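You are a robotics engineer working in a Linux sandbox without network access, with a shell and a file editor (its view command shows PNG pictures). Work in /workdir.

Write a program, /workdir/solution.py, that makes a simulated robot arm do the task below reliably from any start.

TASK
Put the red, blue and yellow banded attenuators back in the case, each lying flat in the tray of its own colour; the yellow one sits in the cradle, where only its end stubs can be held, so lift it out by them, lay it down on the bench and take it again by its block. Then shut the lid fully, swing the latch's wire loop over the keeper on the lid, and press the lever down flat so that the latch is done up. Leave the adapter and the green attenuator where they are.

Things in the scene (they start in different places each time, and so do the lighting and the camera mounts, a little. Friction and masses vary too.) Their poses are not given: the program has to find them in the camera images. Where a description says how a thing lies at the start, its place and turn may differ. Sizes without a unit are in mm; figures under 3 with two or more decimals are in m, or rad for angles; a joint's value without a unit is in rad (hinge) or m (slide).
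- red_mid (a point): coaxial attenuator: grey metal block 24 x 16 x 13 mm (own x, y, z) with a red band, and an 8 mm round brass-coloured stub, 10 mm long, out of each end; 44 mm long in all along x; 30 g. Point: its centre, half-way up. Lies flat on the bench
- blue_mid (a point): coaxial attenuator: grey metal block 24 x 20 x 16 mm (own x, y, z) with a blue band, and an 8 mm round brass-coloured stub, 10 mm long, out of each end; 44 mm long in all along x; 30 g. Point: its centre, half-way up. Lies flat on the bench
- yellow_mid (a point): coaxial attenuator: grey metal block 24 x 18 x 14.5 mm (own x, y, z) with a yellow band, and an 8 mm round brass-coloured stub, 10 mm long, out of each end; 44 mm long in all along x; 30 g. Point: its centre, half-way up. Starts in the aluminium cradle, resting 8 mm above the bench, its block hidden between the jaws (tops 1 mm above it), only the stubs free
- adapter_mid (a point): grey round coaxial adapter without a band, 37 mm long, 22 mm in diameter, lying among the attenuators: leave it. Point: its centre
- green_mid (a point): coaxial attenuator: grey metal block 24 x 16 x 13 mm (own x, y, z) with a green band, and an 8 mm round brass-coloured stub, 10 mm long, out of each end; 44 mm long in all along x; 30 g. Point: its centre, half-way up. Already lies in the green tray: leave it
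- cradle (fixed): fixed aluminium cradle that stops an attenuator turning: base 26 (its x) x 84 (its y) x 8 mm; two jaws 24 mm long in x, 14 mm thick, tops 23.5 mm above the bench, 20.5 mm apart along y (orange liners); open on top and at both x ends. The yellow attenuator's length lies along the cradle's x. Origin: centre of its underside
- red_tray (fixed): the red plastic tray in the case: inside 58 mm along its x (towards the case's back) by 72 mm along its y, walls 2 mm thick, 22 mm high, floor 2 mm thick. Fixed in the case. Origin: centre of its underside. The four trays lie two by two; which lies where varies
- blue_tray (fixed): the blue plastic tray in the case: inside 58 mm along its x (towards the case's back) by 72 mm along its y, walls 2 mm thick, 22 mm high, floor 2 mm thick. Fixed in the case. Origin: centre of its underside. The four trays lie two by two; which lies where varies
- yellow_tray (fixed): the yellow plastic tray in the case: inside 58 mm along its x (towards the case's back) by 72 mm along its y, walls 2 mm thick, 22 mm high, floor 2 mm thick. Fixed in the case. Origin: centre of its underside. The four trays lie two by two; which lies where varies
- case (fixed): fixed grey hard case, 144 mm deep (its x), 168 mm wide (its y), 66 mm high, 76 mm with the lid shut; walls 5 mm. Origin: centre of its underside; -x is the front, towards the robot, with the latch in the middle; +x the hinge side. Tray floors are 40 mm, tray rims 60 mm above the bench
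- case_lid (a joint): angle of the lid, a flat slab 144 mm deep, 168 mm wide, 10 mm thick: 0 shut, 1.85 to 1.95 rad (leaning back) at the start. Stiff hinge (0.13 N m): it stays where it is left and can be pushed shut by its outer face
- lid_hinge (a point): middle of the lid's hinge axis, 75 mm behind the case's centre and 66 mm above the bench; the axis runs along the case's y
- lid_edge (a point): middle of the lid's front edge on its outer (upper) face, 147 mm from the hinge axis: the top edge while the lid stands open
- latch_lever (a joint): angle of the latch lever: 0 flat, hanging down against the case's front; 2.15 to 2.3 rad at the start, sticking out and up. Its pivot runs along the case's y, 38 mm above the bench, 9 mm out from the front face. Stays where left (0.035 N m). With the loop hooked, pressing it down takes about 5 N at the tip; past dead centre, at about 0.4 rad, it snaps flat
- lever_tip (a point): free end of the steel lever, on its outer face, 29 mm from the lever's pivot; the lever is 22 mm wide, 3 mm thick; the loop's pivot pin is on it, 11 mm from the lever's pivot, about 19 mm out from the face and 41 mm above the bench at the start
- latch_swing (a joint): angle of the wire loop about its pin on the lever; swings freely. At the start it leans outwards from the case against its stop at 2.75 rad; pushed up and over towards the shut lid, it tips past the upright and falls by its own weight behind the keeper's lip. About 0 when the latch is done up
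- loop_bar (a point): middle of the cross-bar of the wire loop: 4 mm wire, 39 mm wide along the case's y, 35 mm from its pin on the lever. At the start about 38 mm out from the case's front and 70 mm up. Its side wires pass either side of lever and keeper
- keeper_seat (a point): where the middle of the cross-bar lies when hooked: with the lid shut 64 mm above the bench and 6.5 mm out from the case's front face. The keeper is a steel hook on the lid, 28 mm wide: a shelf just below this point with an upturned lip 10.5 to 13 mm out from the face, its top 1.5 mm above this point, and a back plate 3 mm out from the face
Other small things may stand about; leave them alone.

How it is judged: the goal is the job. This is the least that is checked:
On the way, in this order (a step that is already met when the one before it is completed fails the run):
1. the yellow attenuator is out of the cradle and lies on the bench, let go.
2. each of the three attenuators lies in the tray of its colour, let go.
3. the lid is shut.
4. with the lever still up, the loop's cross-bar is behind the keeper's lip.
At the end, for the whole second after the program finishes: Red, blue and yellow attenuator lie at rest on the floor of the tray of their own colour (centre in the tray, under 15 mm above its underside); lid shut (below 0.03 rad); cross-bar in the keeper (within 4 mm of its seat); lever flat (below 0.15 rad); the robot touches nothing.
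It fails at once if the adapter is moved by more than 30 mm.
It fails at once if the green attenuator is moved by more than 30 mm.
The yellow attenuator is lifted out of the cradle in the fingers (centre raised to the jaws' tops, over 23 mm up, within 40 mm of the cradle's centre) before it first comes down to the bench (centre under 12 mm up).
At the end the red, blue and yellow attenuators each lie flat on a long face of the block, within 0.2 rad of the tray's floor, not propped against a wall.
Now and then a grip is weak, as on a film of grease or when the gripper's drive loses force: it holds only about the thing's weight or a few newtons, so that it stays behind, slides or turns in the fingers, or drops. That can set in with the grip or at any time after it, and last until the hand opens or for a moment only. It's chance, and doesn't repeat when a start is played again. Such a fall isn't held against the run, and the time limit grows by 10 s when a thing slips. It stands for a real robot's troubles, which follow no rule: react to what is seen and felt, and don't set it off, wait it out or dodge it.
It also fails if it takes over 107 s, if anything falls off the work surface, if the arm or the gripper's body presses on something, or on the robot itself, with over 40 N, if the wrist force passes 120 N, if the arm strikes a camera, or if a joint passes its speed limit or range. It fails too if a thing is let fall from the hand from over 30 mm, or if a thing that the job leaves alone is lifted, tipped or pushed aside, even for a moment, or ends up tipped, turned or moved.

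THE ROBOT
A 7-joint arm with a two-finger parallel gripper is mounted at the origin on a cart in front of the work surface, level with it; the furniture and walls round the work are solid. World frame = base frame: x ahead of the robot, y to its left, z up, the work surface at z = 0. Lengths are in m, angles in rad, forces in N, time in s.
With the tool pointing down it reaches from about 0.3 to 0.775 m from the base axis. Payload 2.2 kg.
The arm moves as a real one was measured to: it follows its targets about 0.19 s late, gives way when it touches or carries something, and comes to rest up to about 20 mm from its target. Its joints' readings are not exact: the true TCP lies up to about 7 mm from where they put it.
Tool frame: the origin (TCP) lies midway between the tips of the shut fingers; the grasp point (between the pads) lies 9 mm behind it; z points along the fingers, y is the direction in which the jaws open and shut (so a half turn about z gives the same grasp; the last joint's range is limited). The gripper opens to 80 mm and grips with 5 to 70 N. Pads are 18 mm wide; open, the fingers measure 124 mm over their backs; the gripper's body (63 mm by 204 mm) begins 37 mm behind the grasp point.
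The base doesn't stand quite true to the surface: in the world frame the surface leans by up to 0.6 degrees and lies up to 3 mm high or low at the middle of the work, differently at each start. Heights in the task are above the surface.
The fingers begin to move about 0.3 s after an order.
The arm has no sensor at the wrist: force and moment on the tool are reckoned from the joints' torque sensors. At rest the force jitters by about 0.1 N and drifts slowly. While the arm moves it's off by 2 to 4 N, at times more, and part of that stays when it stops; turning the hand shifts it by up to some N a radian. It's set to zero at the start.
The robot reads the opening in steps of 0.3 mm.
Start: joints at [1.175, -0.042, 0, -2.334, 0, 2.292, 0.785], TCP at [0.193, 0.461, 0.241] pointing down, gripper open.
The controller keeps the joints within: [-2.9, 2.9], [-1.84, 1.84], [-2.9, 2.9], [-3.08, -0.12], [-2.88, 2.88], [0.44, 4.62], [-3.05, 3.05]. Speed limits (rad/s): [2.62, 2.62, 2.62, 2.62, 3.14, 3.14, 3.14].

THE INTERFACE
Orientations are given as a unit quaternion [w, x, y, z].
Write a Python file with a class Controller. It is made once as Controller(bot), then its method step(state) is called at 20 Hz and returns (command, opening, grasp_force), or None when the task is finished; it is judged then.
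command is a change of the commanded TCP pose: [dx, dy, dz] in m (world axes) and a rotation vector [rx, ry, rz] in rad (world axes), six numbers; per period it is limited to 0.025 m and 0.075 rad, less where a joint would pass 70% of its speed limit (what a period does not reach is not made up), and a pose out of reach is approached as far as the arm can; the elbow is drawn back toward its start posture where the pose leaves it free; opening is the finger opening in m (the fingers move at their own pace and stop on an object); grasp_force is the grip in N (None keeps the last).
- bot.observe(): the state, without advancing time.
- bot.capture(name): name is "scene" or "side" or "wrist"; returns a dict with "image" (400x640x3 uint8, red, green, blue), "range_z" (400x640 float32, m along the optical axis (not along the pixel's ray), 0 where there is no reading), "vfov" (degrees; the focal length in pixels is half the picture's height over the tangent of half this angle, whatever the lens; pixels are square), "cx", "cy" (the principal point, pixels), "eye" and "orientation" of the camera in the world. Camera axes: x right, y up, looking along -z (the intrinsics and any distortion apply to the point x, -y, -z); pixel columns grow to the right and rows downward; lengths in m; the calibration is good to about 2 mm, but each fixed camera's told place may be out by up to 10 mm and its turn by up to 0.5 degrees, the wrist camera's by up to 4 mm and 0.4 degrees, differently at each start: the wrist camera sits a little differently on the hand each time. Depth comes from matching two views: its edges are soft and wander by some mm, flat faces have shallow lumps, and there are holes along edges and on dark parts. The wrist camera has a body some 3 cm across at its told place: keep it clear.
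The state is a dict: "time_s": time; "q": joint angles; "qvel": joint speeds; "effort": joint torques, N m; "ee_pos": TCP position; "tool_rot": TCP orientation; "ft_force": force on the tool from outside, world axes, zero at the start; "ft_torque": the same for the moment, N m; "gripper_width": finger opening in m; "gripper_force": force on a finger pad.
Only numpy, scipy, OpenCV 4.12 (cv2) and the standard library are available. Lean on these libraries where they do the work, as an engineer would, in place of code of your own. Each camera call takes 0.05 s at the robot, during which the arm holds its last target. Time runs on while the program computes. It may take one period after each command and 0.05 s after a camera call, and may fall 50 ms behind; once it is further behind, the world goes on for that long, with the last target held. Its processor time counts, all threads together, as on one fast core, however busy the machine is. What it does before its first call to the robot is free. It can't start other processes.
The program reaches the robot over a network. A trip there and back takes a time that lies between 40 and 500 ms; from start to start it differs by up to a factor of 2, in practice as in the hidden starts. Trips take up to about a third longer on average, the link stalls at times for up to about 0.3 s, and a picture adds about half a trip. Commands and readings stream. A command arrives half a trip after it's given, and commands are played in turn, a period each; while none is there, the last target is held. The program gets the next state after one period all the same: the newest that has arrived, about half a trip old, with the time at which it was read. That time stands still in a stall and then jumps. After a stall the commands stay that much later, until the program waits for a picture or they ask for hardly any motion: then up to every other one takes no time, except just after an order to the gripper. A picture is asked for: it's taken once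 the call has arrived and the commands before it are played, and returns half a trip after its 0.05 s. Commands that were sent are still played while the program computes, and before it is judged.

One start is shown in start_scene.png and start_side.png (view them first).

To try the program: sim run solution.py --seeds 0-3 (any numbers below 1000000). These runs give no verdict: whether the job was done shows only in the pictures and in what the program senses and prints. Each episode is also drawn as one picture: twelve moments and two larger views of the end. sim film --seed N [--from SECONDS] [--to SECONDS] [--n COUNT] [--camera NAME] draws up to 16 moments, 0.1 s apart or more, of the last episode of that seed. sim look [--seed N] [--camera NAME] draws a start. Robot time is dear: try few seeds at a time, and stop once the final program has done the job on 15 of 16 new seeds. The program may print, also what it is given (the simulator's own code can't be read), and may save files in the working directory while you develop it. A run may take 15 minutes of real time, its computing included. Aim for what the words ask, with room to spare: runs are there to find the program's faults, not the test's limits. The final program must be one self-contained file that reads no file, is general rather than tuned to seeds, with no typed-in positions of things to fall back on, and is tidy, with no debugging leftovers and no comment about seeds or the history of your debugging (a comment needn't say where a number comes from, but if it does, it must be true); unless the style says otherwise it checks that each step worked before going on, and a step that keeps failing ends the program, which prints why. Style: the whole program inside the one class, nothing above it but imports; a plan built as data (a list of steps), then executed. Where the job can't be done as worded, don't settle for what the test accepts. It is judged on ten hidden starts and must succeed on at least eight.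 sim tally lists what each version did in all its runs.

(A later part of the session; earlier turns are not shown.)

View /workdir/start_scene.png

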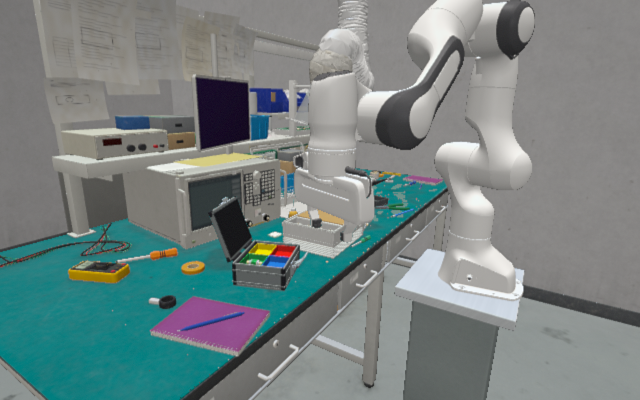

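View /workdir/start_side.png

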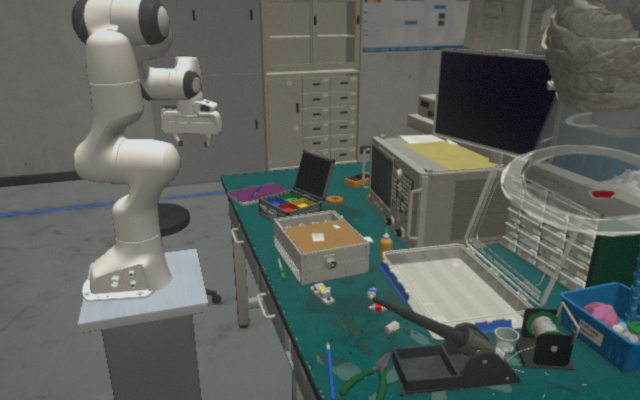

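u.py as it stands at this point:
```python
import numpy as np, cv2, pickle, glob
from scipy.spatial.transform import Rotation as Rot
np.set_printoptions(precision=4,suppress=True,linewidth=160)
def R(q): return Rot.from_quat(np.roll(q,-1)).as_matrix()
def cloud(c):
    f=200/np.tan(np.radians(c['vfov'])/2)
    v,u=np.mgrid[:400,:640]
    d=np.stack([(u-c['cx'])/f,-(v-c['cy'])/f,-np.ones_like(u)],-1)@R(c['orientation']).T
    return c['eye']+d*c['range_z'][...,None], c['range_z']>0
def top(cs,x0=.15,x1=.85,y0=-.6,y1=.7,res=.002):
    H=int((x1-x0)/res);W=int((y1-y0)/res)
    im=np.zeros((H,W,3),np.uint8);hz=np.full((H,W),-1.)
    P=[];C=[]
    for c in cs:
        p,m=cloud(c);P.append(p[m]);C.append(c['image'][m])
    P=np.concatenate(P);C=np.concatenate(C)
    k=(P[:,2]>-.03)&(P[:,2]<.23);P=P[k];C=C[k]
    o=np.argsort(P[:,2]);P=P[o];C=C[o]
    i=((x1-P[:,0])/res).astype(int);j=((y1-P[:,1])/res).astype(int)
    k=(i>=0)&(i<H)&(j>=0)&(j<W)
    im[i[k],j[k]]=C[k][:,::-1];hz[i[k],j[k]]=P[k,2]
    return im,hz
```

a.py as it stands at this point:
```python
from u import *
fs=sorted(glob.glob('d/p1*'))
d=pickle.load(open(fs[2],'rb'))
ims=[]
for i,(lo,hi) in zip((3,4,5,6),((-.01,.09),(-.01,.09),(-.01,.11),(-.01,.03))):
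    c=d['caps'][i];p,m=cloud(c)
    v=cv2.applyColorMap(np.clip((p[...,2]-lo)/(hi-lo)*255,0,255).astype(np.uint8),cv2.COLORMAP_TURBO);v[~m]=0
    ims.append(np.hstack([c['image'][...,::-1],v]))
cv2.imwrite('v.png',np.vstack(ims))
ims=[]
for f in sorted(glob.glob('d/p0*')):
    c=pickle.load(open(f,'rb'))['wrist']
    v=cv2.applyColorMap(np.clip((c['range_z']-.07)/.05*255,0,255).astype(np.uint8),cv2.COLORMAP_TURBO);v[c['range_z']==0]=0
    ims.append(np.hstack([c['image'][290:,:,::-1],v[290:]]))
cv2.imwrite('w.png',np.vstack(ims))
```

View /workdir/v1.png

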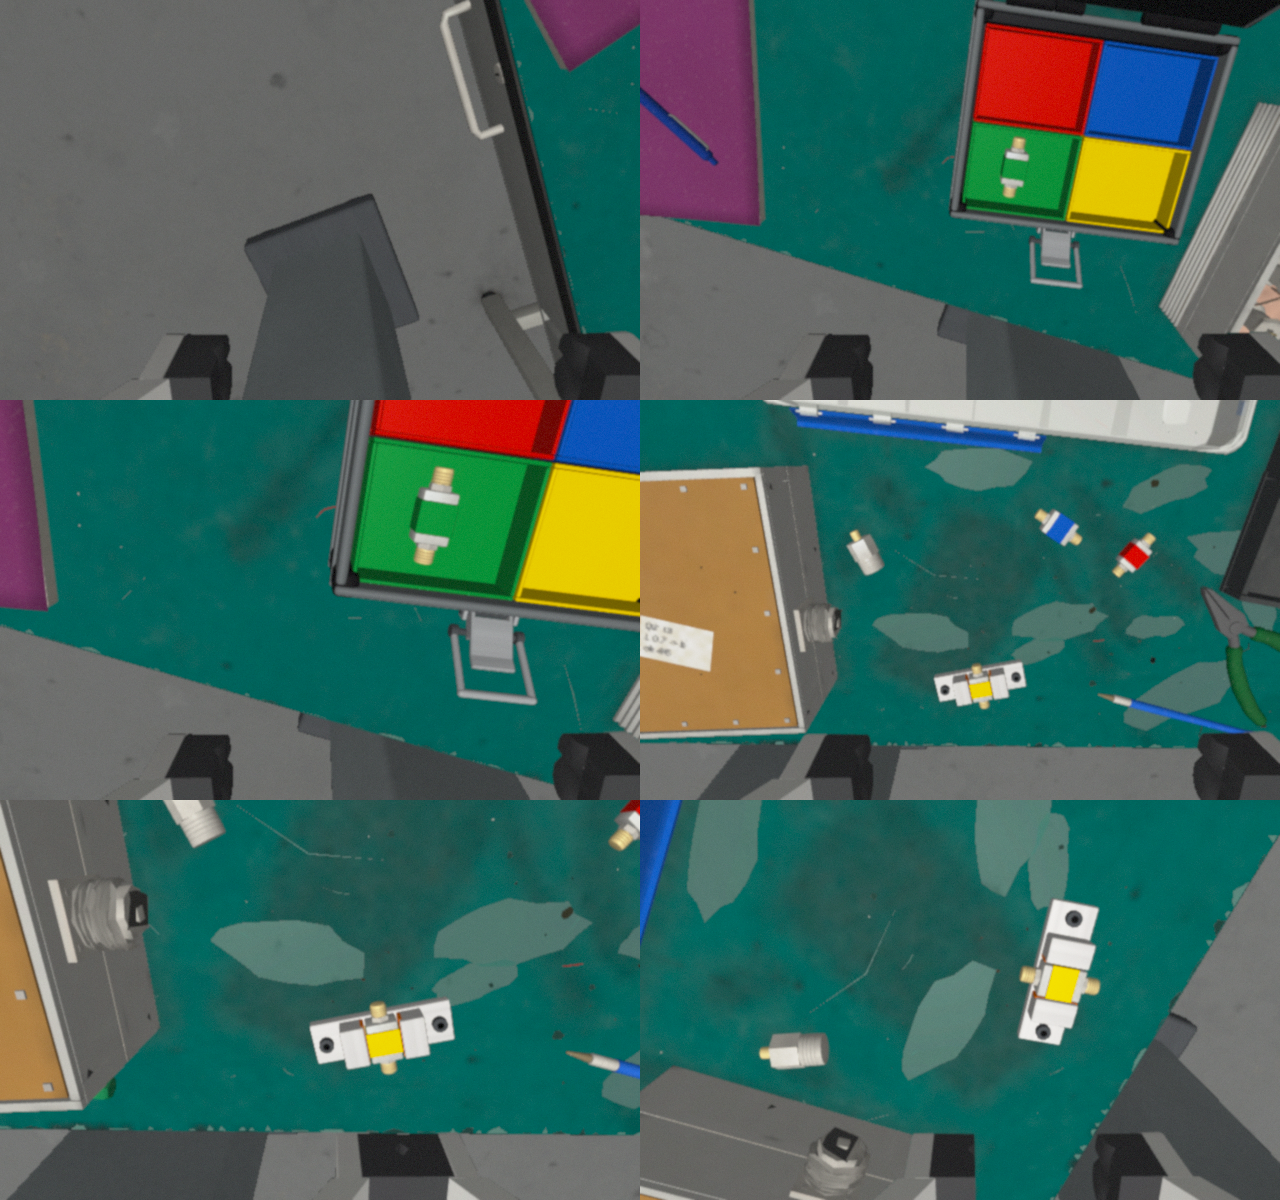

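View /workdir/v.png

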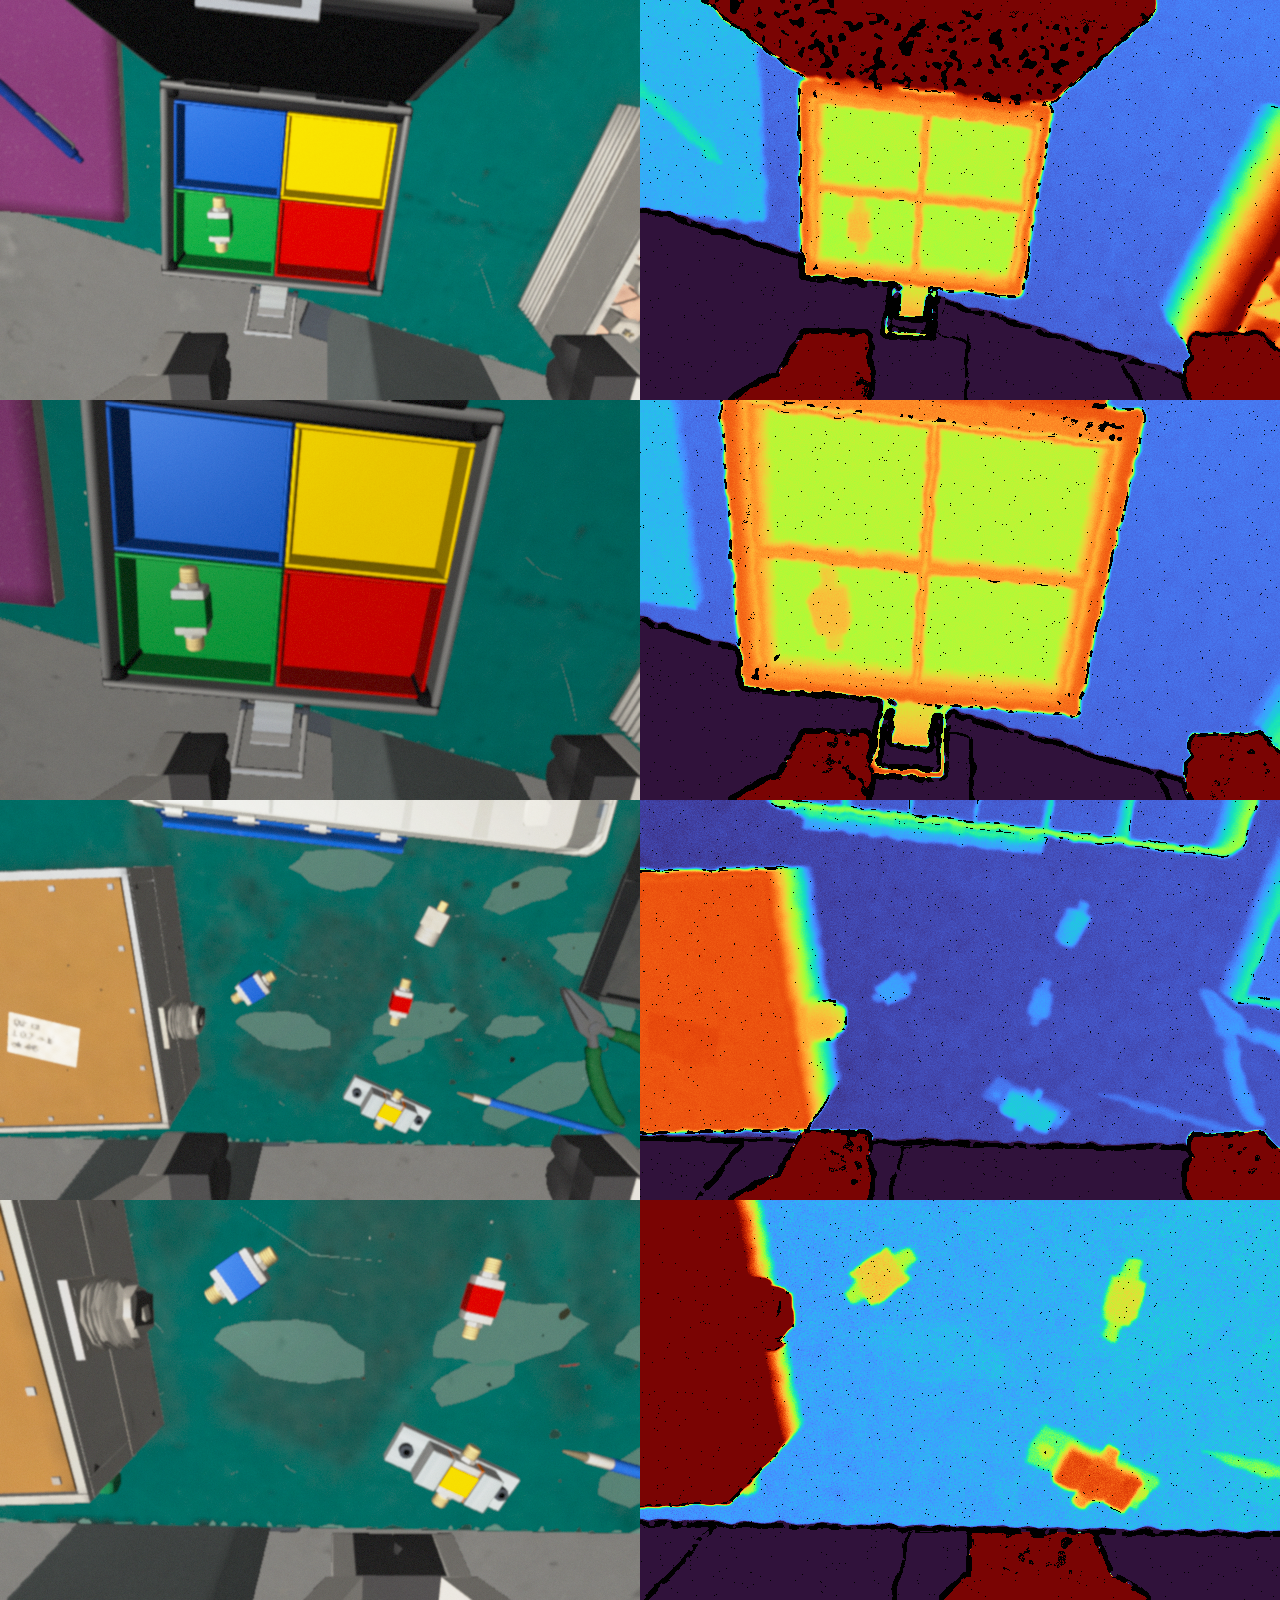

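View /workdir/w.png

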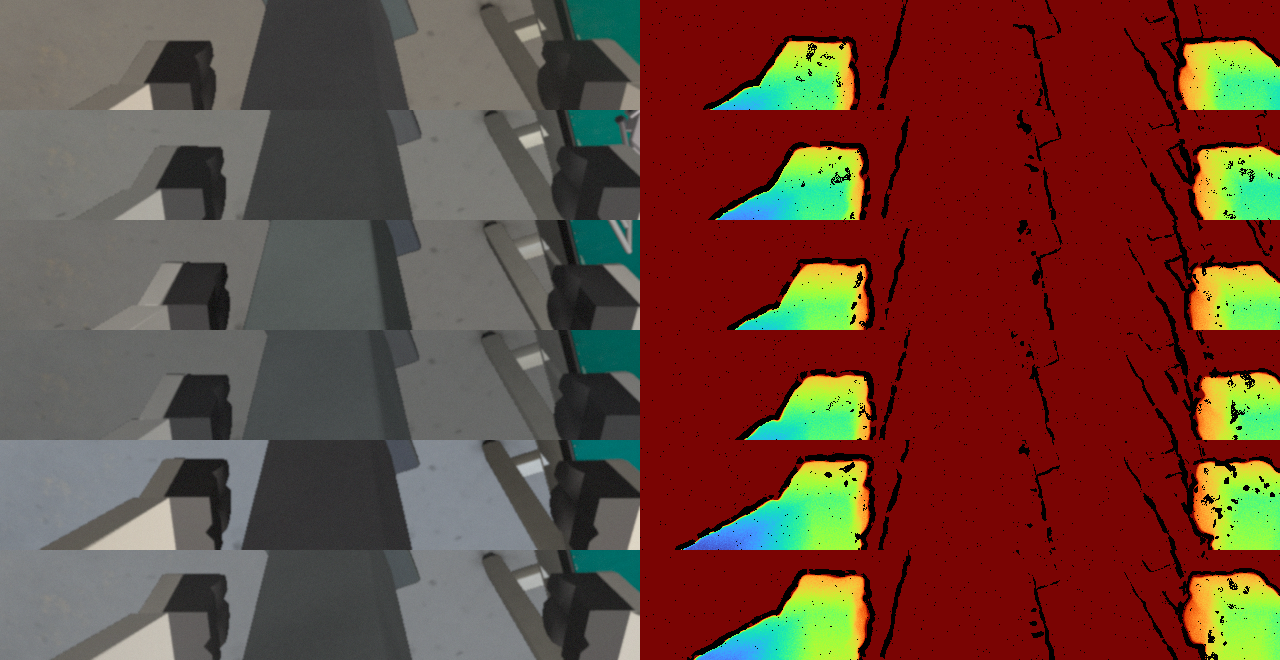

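```bash
cd /workdir; cat >> u.py <<'E'
def plot(series,fn,W=1200,H=200):
    out=[]
    cols=[(0,0,220),(0,150,0),(220,0,0),(0,0,0),(200,0,200),(0,160,220),(150,150,0)]
    for name,t,Y in series:
        Y=np.asarray(Y).reshape(len(t),-1);im=np.full((H,W,3),255,np.uint8)
        lo,hi=np.nanmin(Y),np.nanmax(Y)+1e-9
        X=(t-t[0])/(t[-1]-t[0])*(W-1)
        for s in np.arange(np.ceil(t[0]),t[-1]):
            x=int((s-t[0])/(t[-1]-t[0])*(W-1));cv2.line(im,(x,0),(x,H),(225,225,225));cv2.putText(im,'%d'%s,(x,H-3),0,.33,(0,0,0))
        y=int((hi)/(hi-lo)*(H-11))+5;cv2.line(im,(0,y),(W,y),(180,180,180))
        for k in range(Y.shape[1]):
            cv2.polylines(im,[np.c_[X,(hi-Y[:,k])/(hi-lo)*(H-11)+5].astype(np.int32)],False,cols[k%7],1,cv2.LINE_AA)
        cv2.putText(im,'%s [%.4g, %.4g]'%(name,lo,hi),(5,14),0,.45,(0,0,0));im[-1]=0;out.append(im)
    cv2.imwrite(fn,np.vstack(out))
DH=[(0,.333,0),(0,0,-1),(0,.316,1),(.0825,0,1),(-.0825,.384,-1),(0,0,1),(.088,0,1)]
def fk(q,L=.107+.1124):
    T=np.eye(4);Z=[];O=[]
    for (a,d,al),t in zip(DH,q):
        ca,sa=np.cos(al*np.pi/2),np.sin(al*np.pi/2);c,s=np.cos(t),np.sin(t)
        T=T@np.array([[c,-s,0,a],[s*ca,c*ca,-sa,-d*sa],[s*sa,c*sa,ca,d*ca],[0,0,0,1]]);Z.append(T[:3,2]);O.append(T[:3,3])
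    p=T[:3,3]+L*T[:3,2];Rm=T[:3,:3]@Rot.from_euler('z',-np.pi/4).as_matrix()
    Z=np.array(Z);return p,Rm,np.c_[np.cross(Z,p-np.array(O)),Z].T
E
cat > a.py <<'E'
from u import *
rows=[]
for f in sorted(glob.glob('d/p0*')):
    d=pickle.load(open(f,'rb'));c=d['wrist'];st=d['st']
    p,m=cloud(c);m&=c['range_z']<.14
    P=(p[m]-st['ee_pos'])@R(st['tool_rot'])*1000
    im=np.full((260,1300,3),255,np.uint8)
    for x,y,z in P:
        for (a,b) in ((int(420+y*6),int(210+z*6)),(int(920+x*6+(230 if y>0 else 0)),int(210+z*6))):
            if 0<=a<1300 and 0<=b<260: im[b,a]=im[b,a]*.5
    for a in (420-240,420+240,920,1150,920+54,1150+54): im[:,a]=(0,0,255)
    im[210]=(0,0,255);rows.append(im)
cv2.imwrite('w.png',np.vstack(rows))
print(fk(st['q'])[:2],st['ee_pos'],R(st['tool_rot']))
d=pickle.load(open(sorted(glob.glob('d/p1*'))[2],'rb'))
q0=np.array([1.175,-.042,0,-2.334,0,2.292,.785]);q=d['log'][0][0]['q'].copy();Q=[]
for st,p,qu,w in d['log']:
    for it in range(4):
        pp,Rm,J=fk(q);e=np.r_[p-pp,(Rot.from_quat(qu)*Rot.from_matrix(Rm).inv()).as_rotvec()];Ji=np.linalg.pinv(J)
        q=q+Ji@e+(np.eye(7)-Ji@J)@(q0-q)*.02
    Q.append(q)
Q=np.array(Q);t=np.array([l[0]['time_s'] for l in d['log']]);M=np.array([l[0]['q'] for l in d['log']])
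E=[]
for st,p,qu,w in d['log']:
    pp,Rm,J=fk(st['q']);e=np.r_[p-st['ee_pos'],(Rot.from_quat(qu)*Rot.from_matrix(R(st['tool_rot'])).inv()).as_rotvec()];E.append(np.linalg.pinv(J)@e)
E=np.array(E)
plot([('q%d'%j,t,np.c_[Q[:,j],M[:,j]]) for j in (0,2,4)]+[('e%d'%j,t,np.clip(np.c_[Q[:,j]-M[:,j],E[:,j],[l[0]['qvel'][j] for l in d['log']]],-.03,.03)) for j in range(7)],'v.png',H=150)
E
python3 a.py
```

View /workdir/w.png

View /workdir/v.png

```text
(array([0.1926, 0.4611, 0.2381]), array([[ 0.3855,  0.9227, -0.0022],
       [ 0.9227, -0.3855, -0.0052],
       [-0.0056,  0.    , -1.    ]])) [0.1926 0.4611 0.2383] [[ 0.3855  0.9227 -0.0022]
 [ 0.9227 -0.3855 -0.0052]
 [-0.0056  0.     -1.    ]]
```

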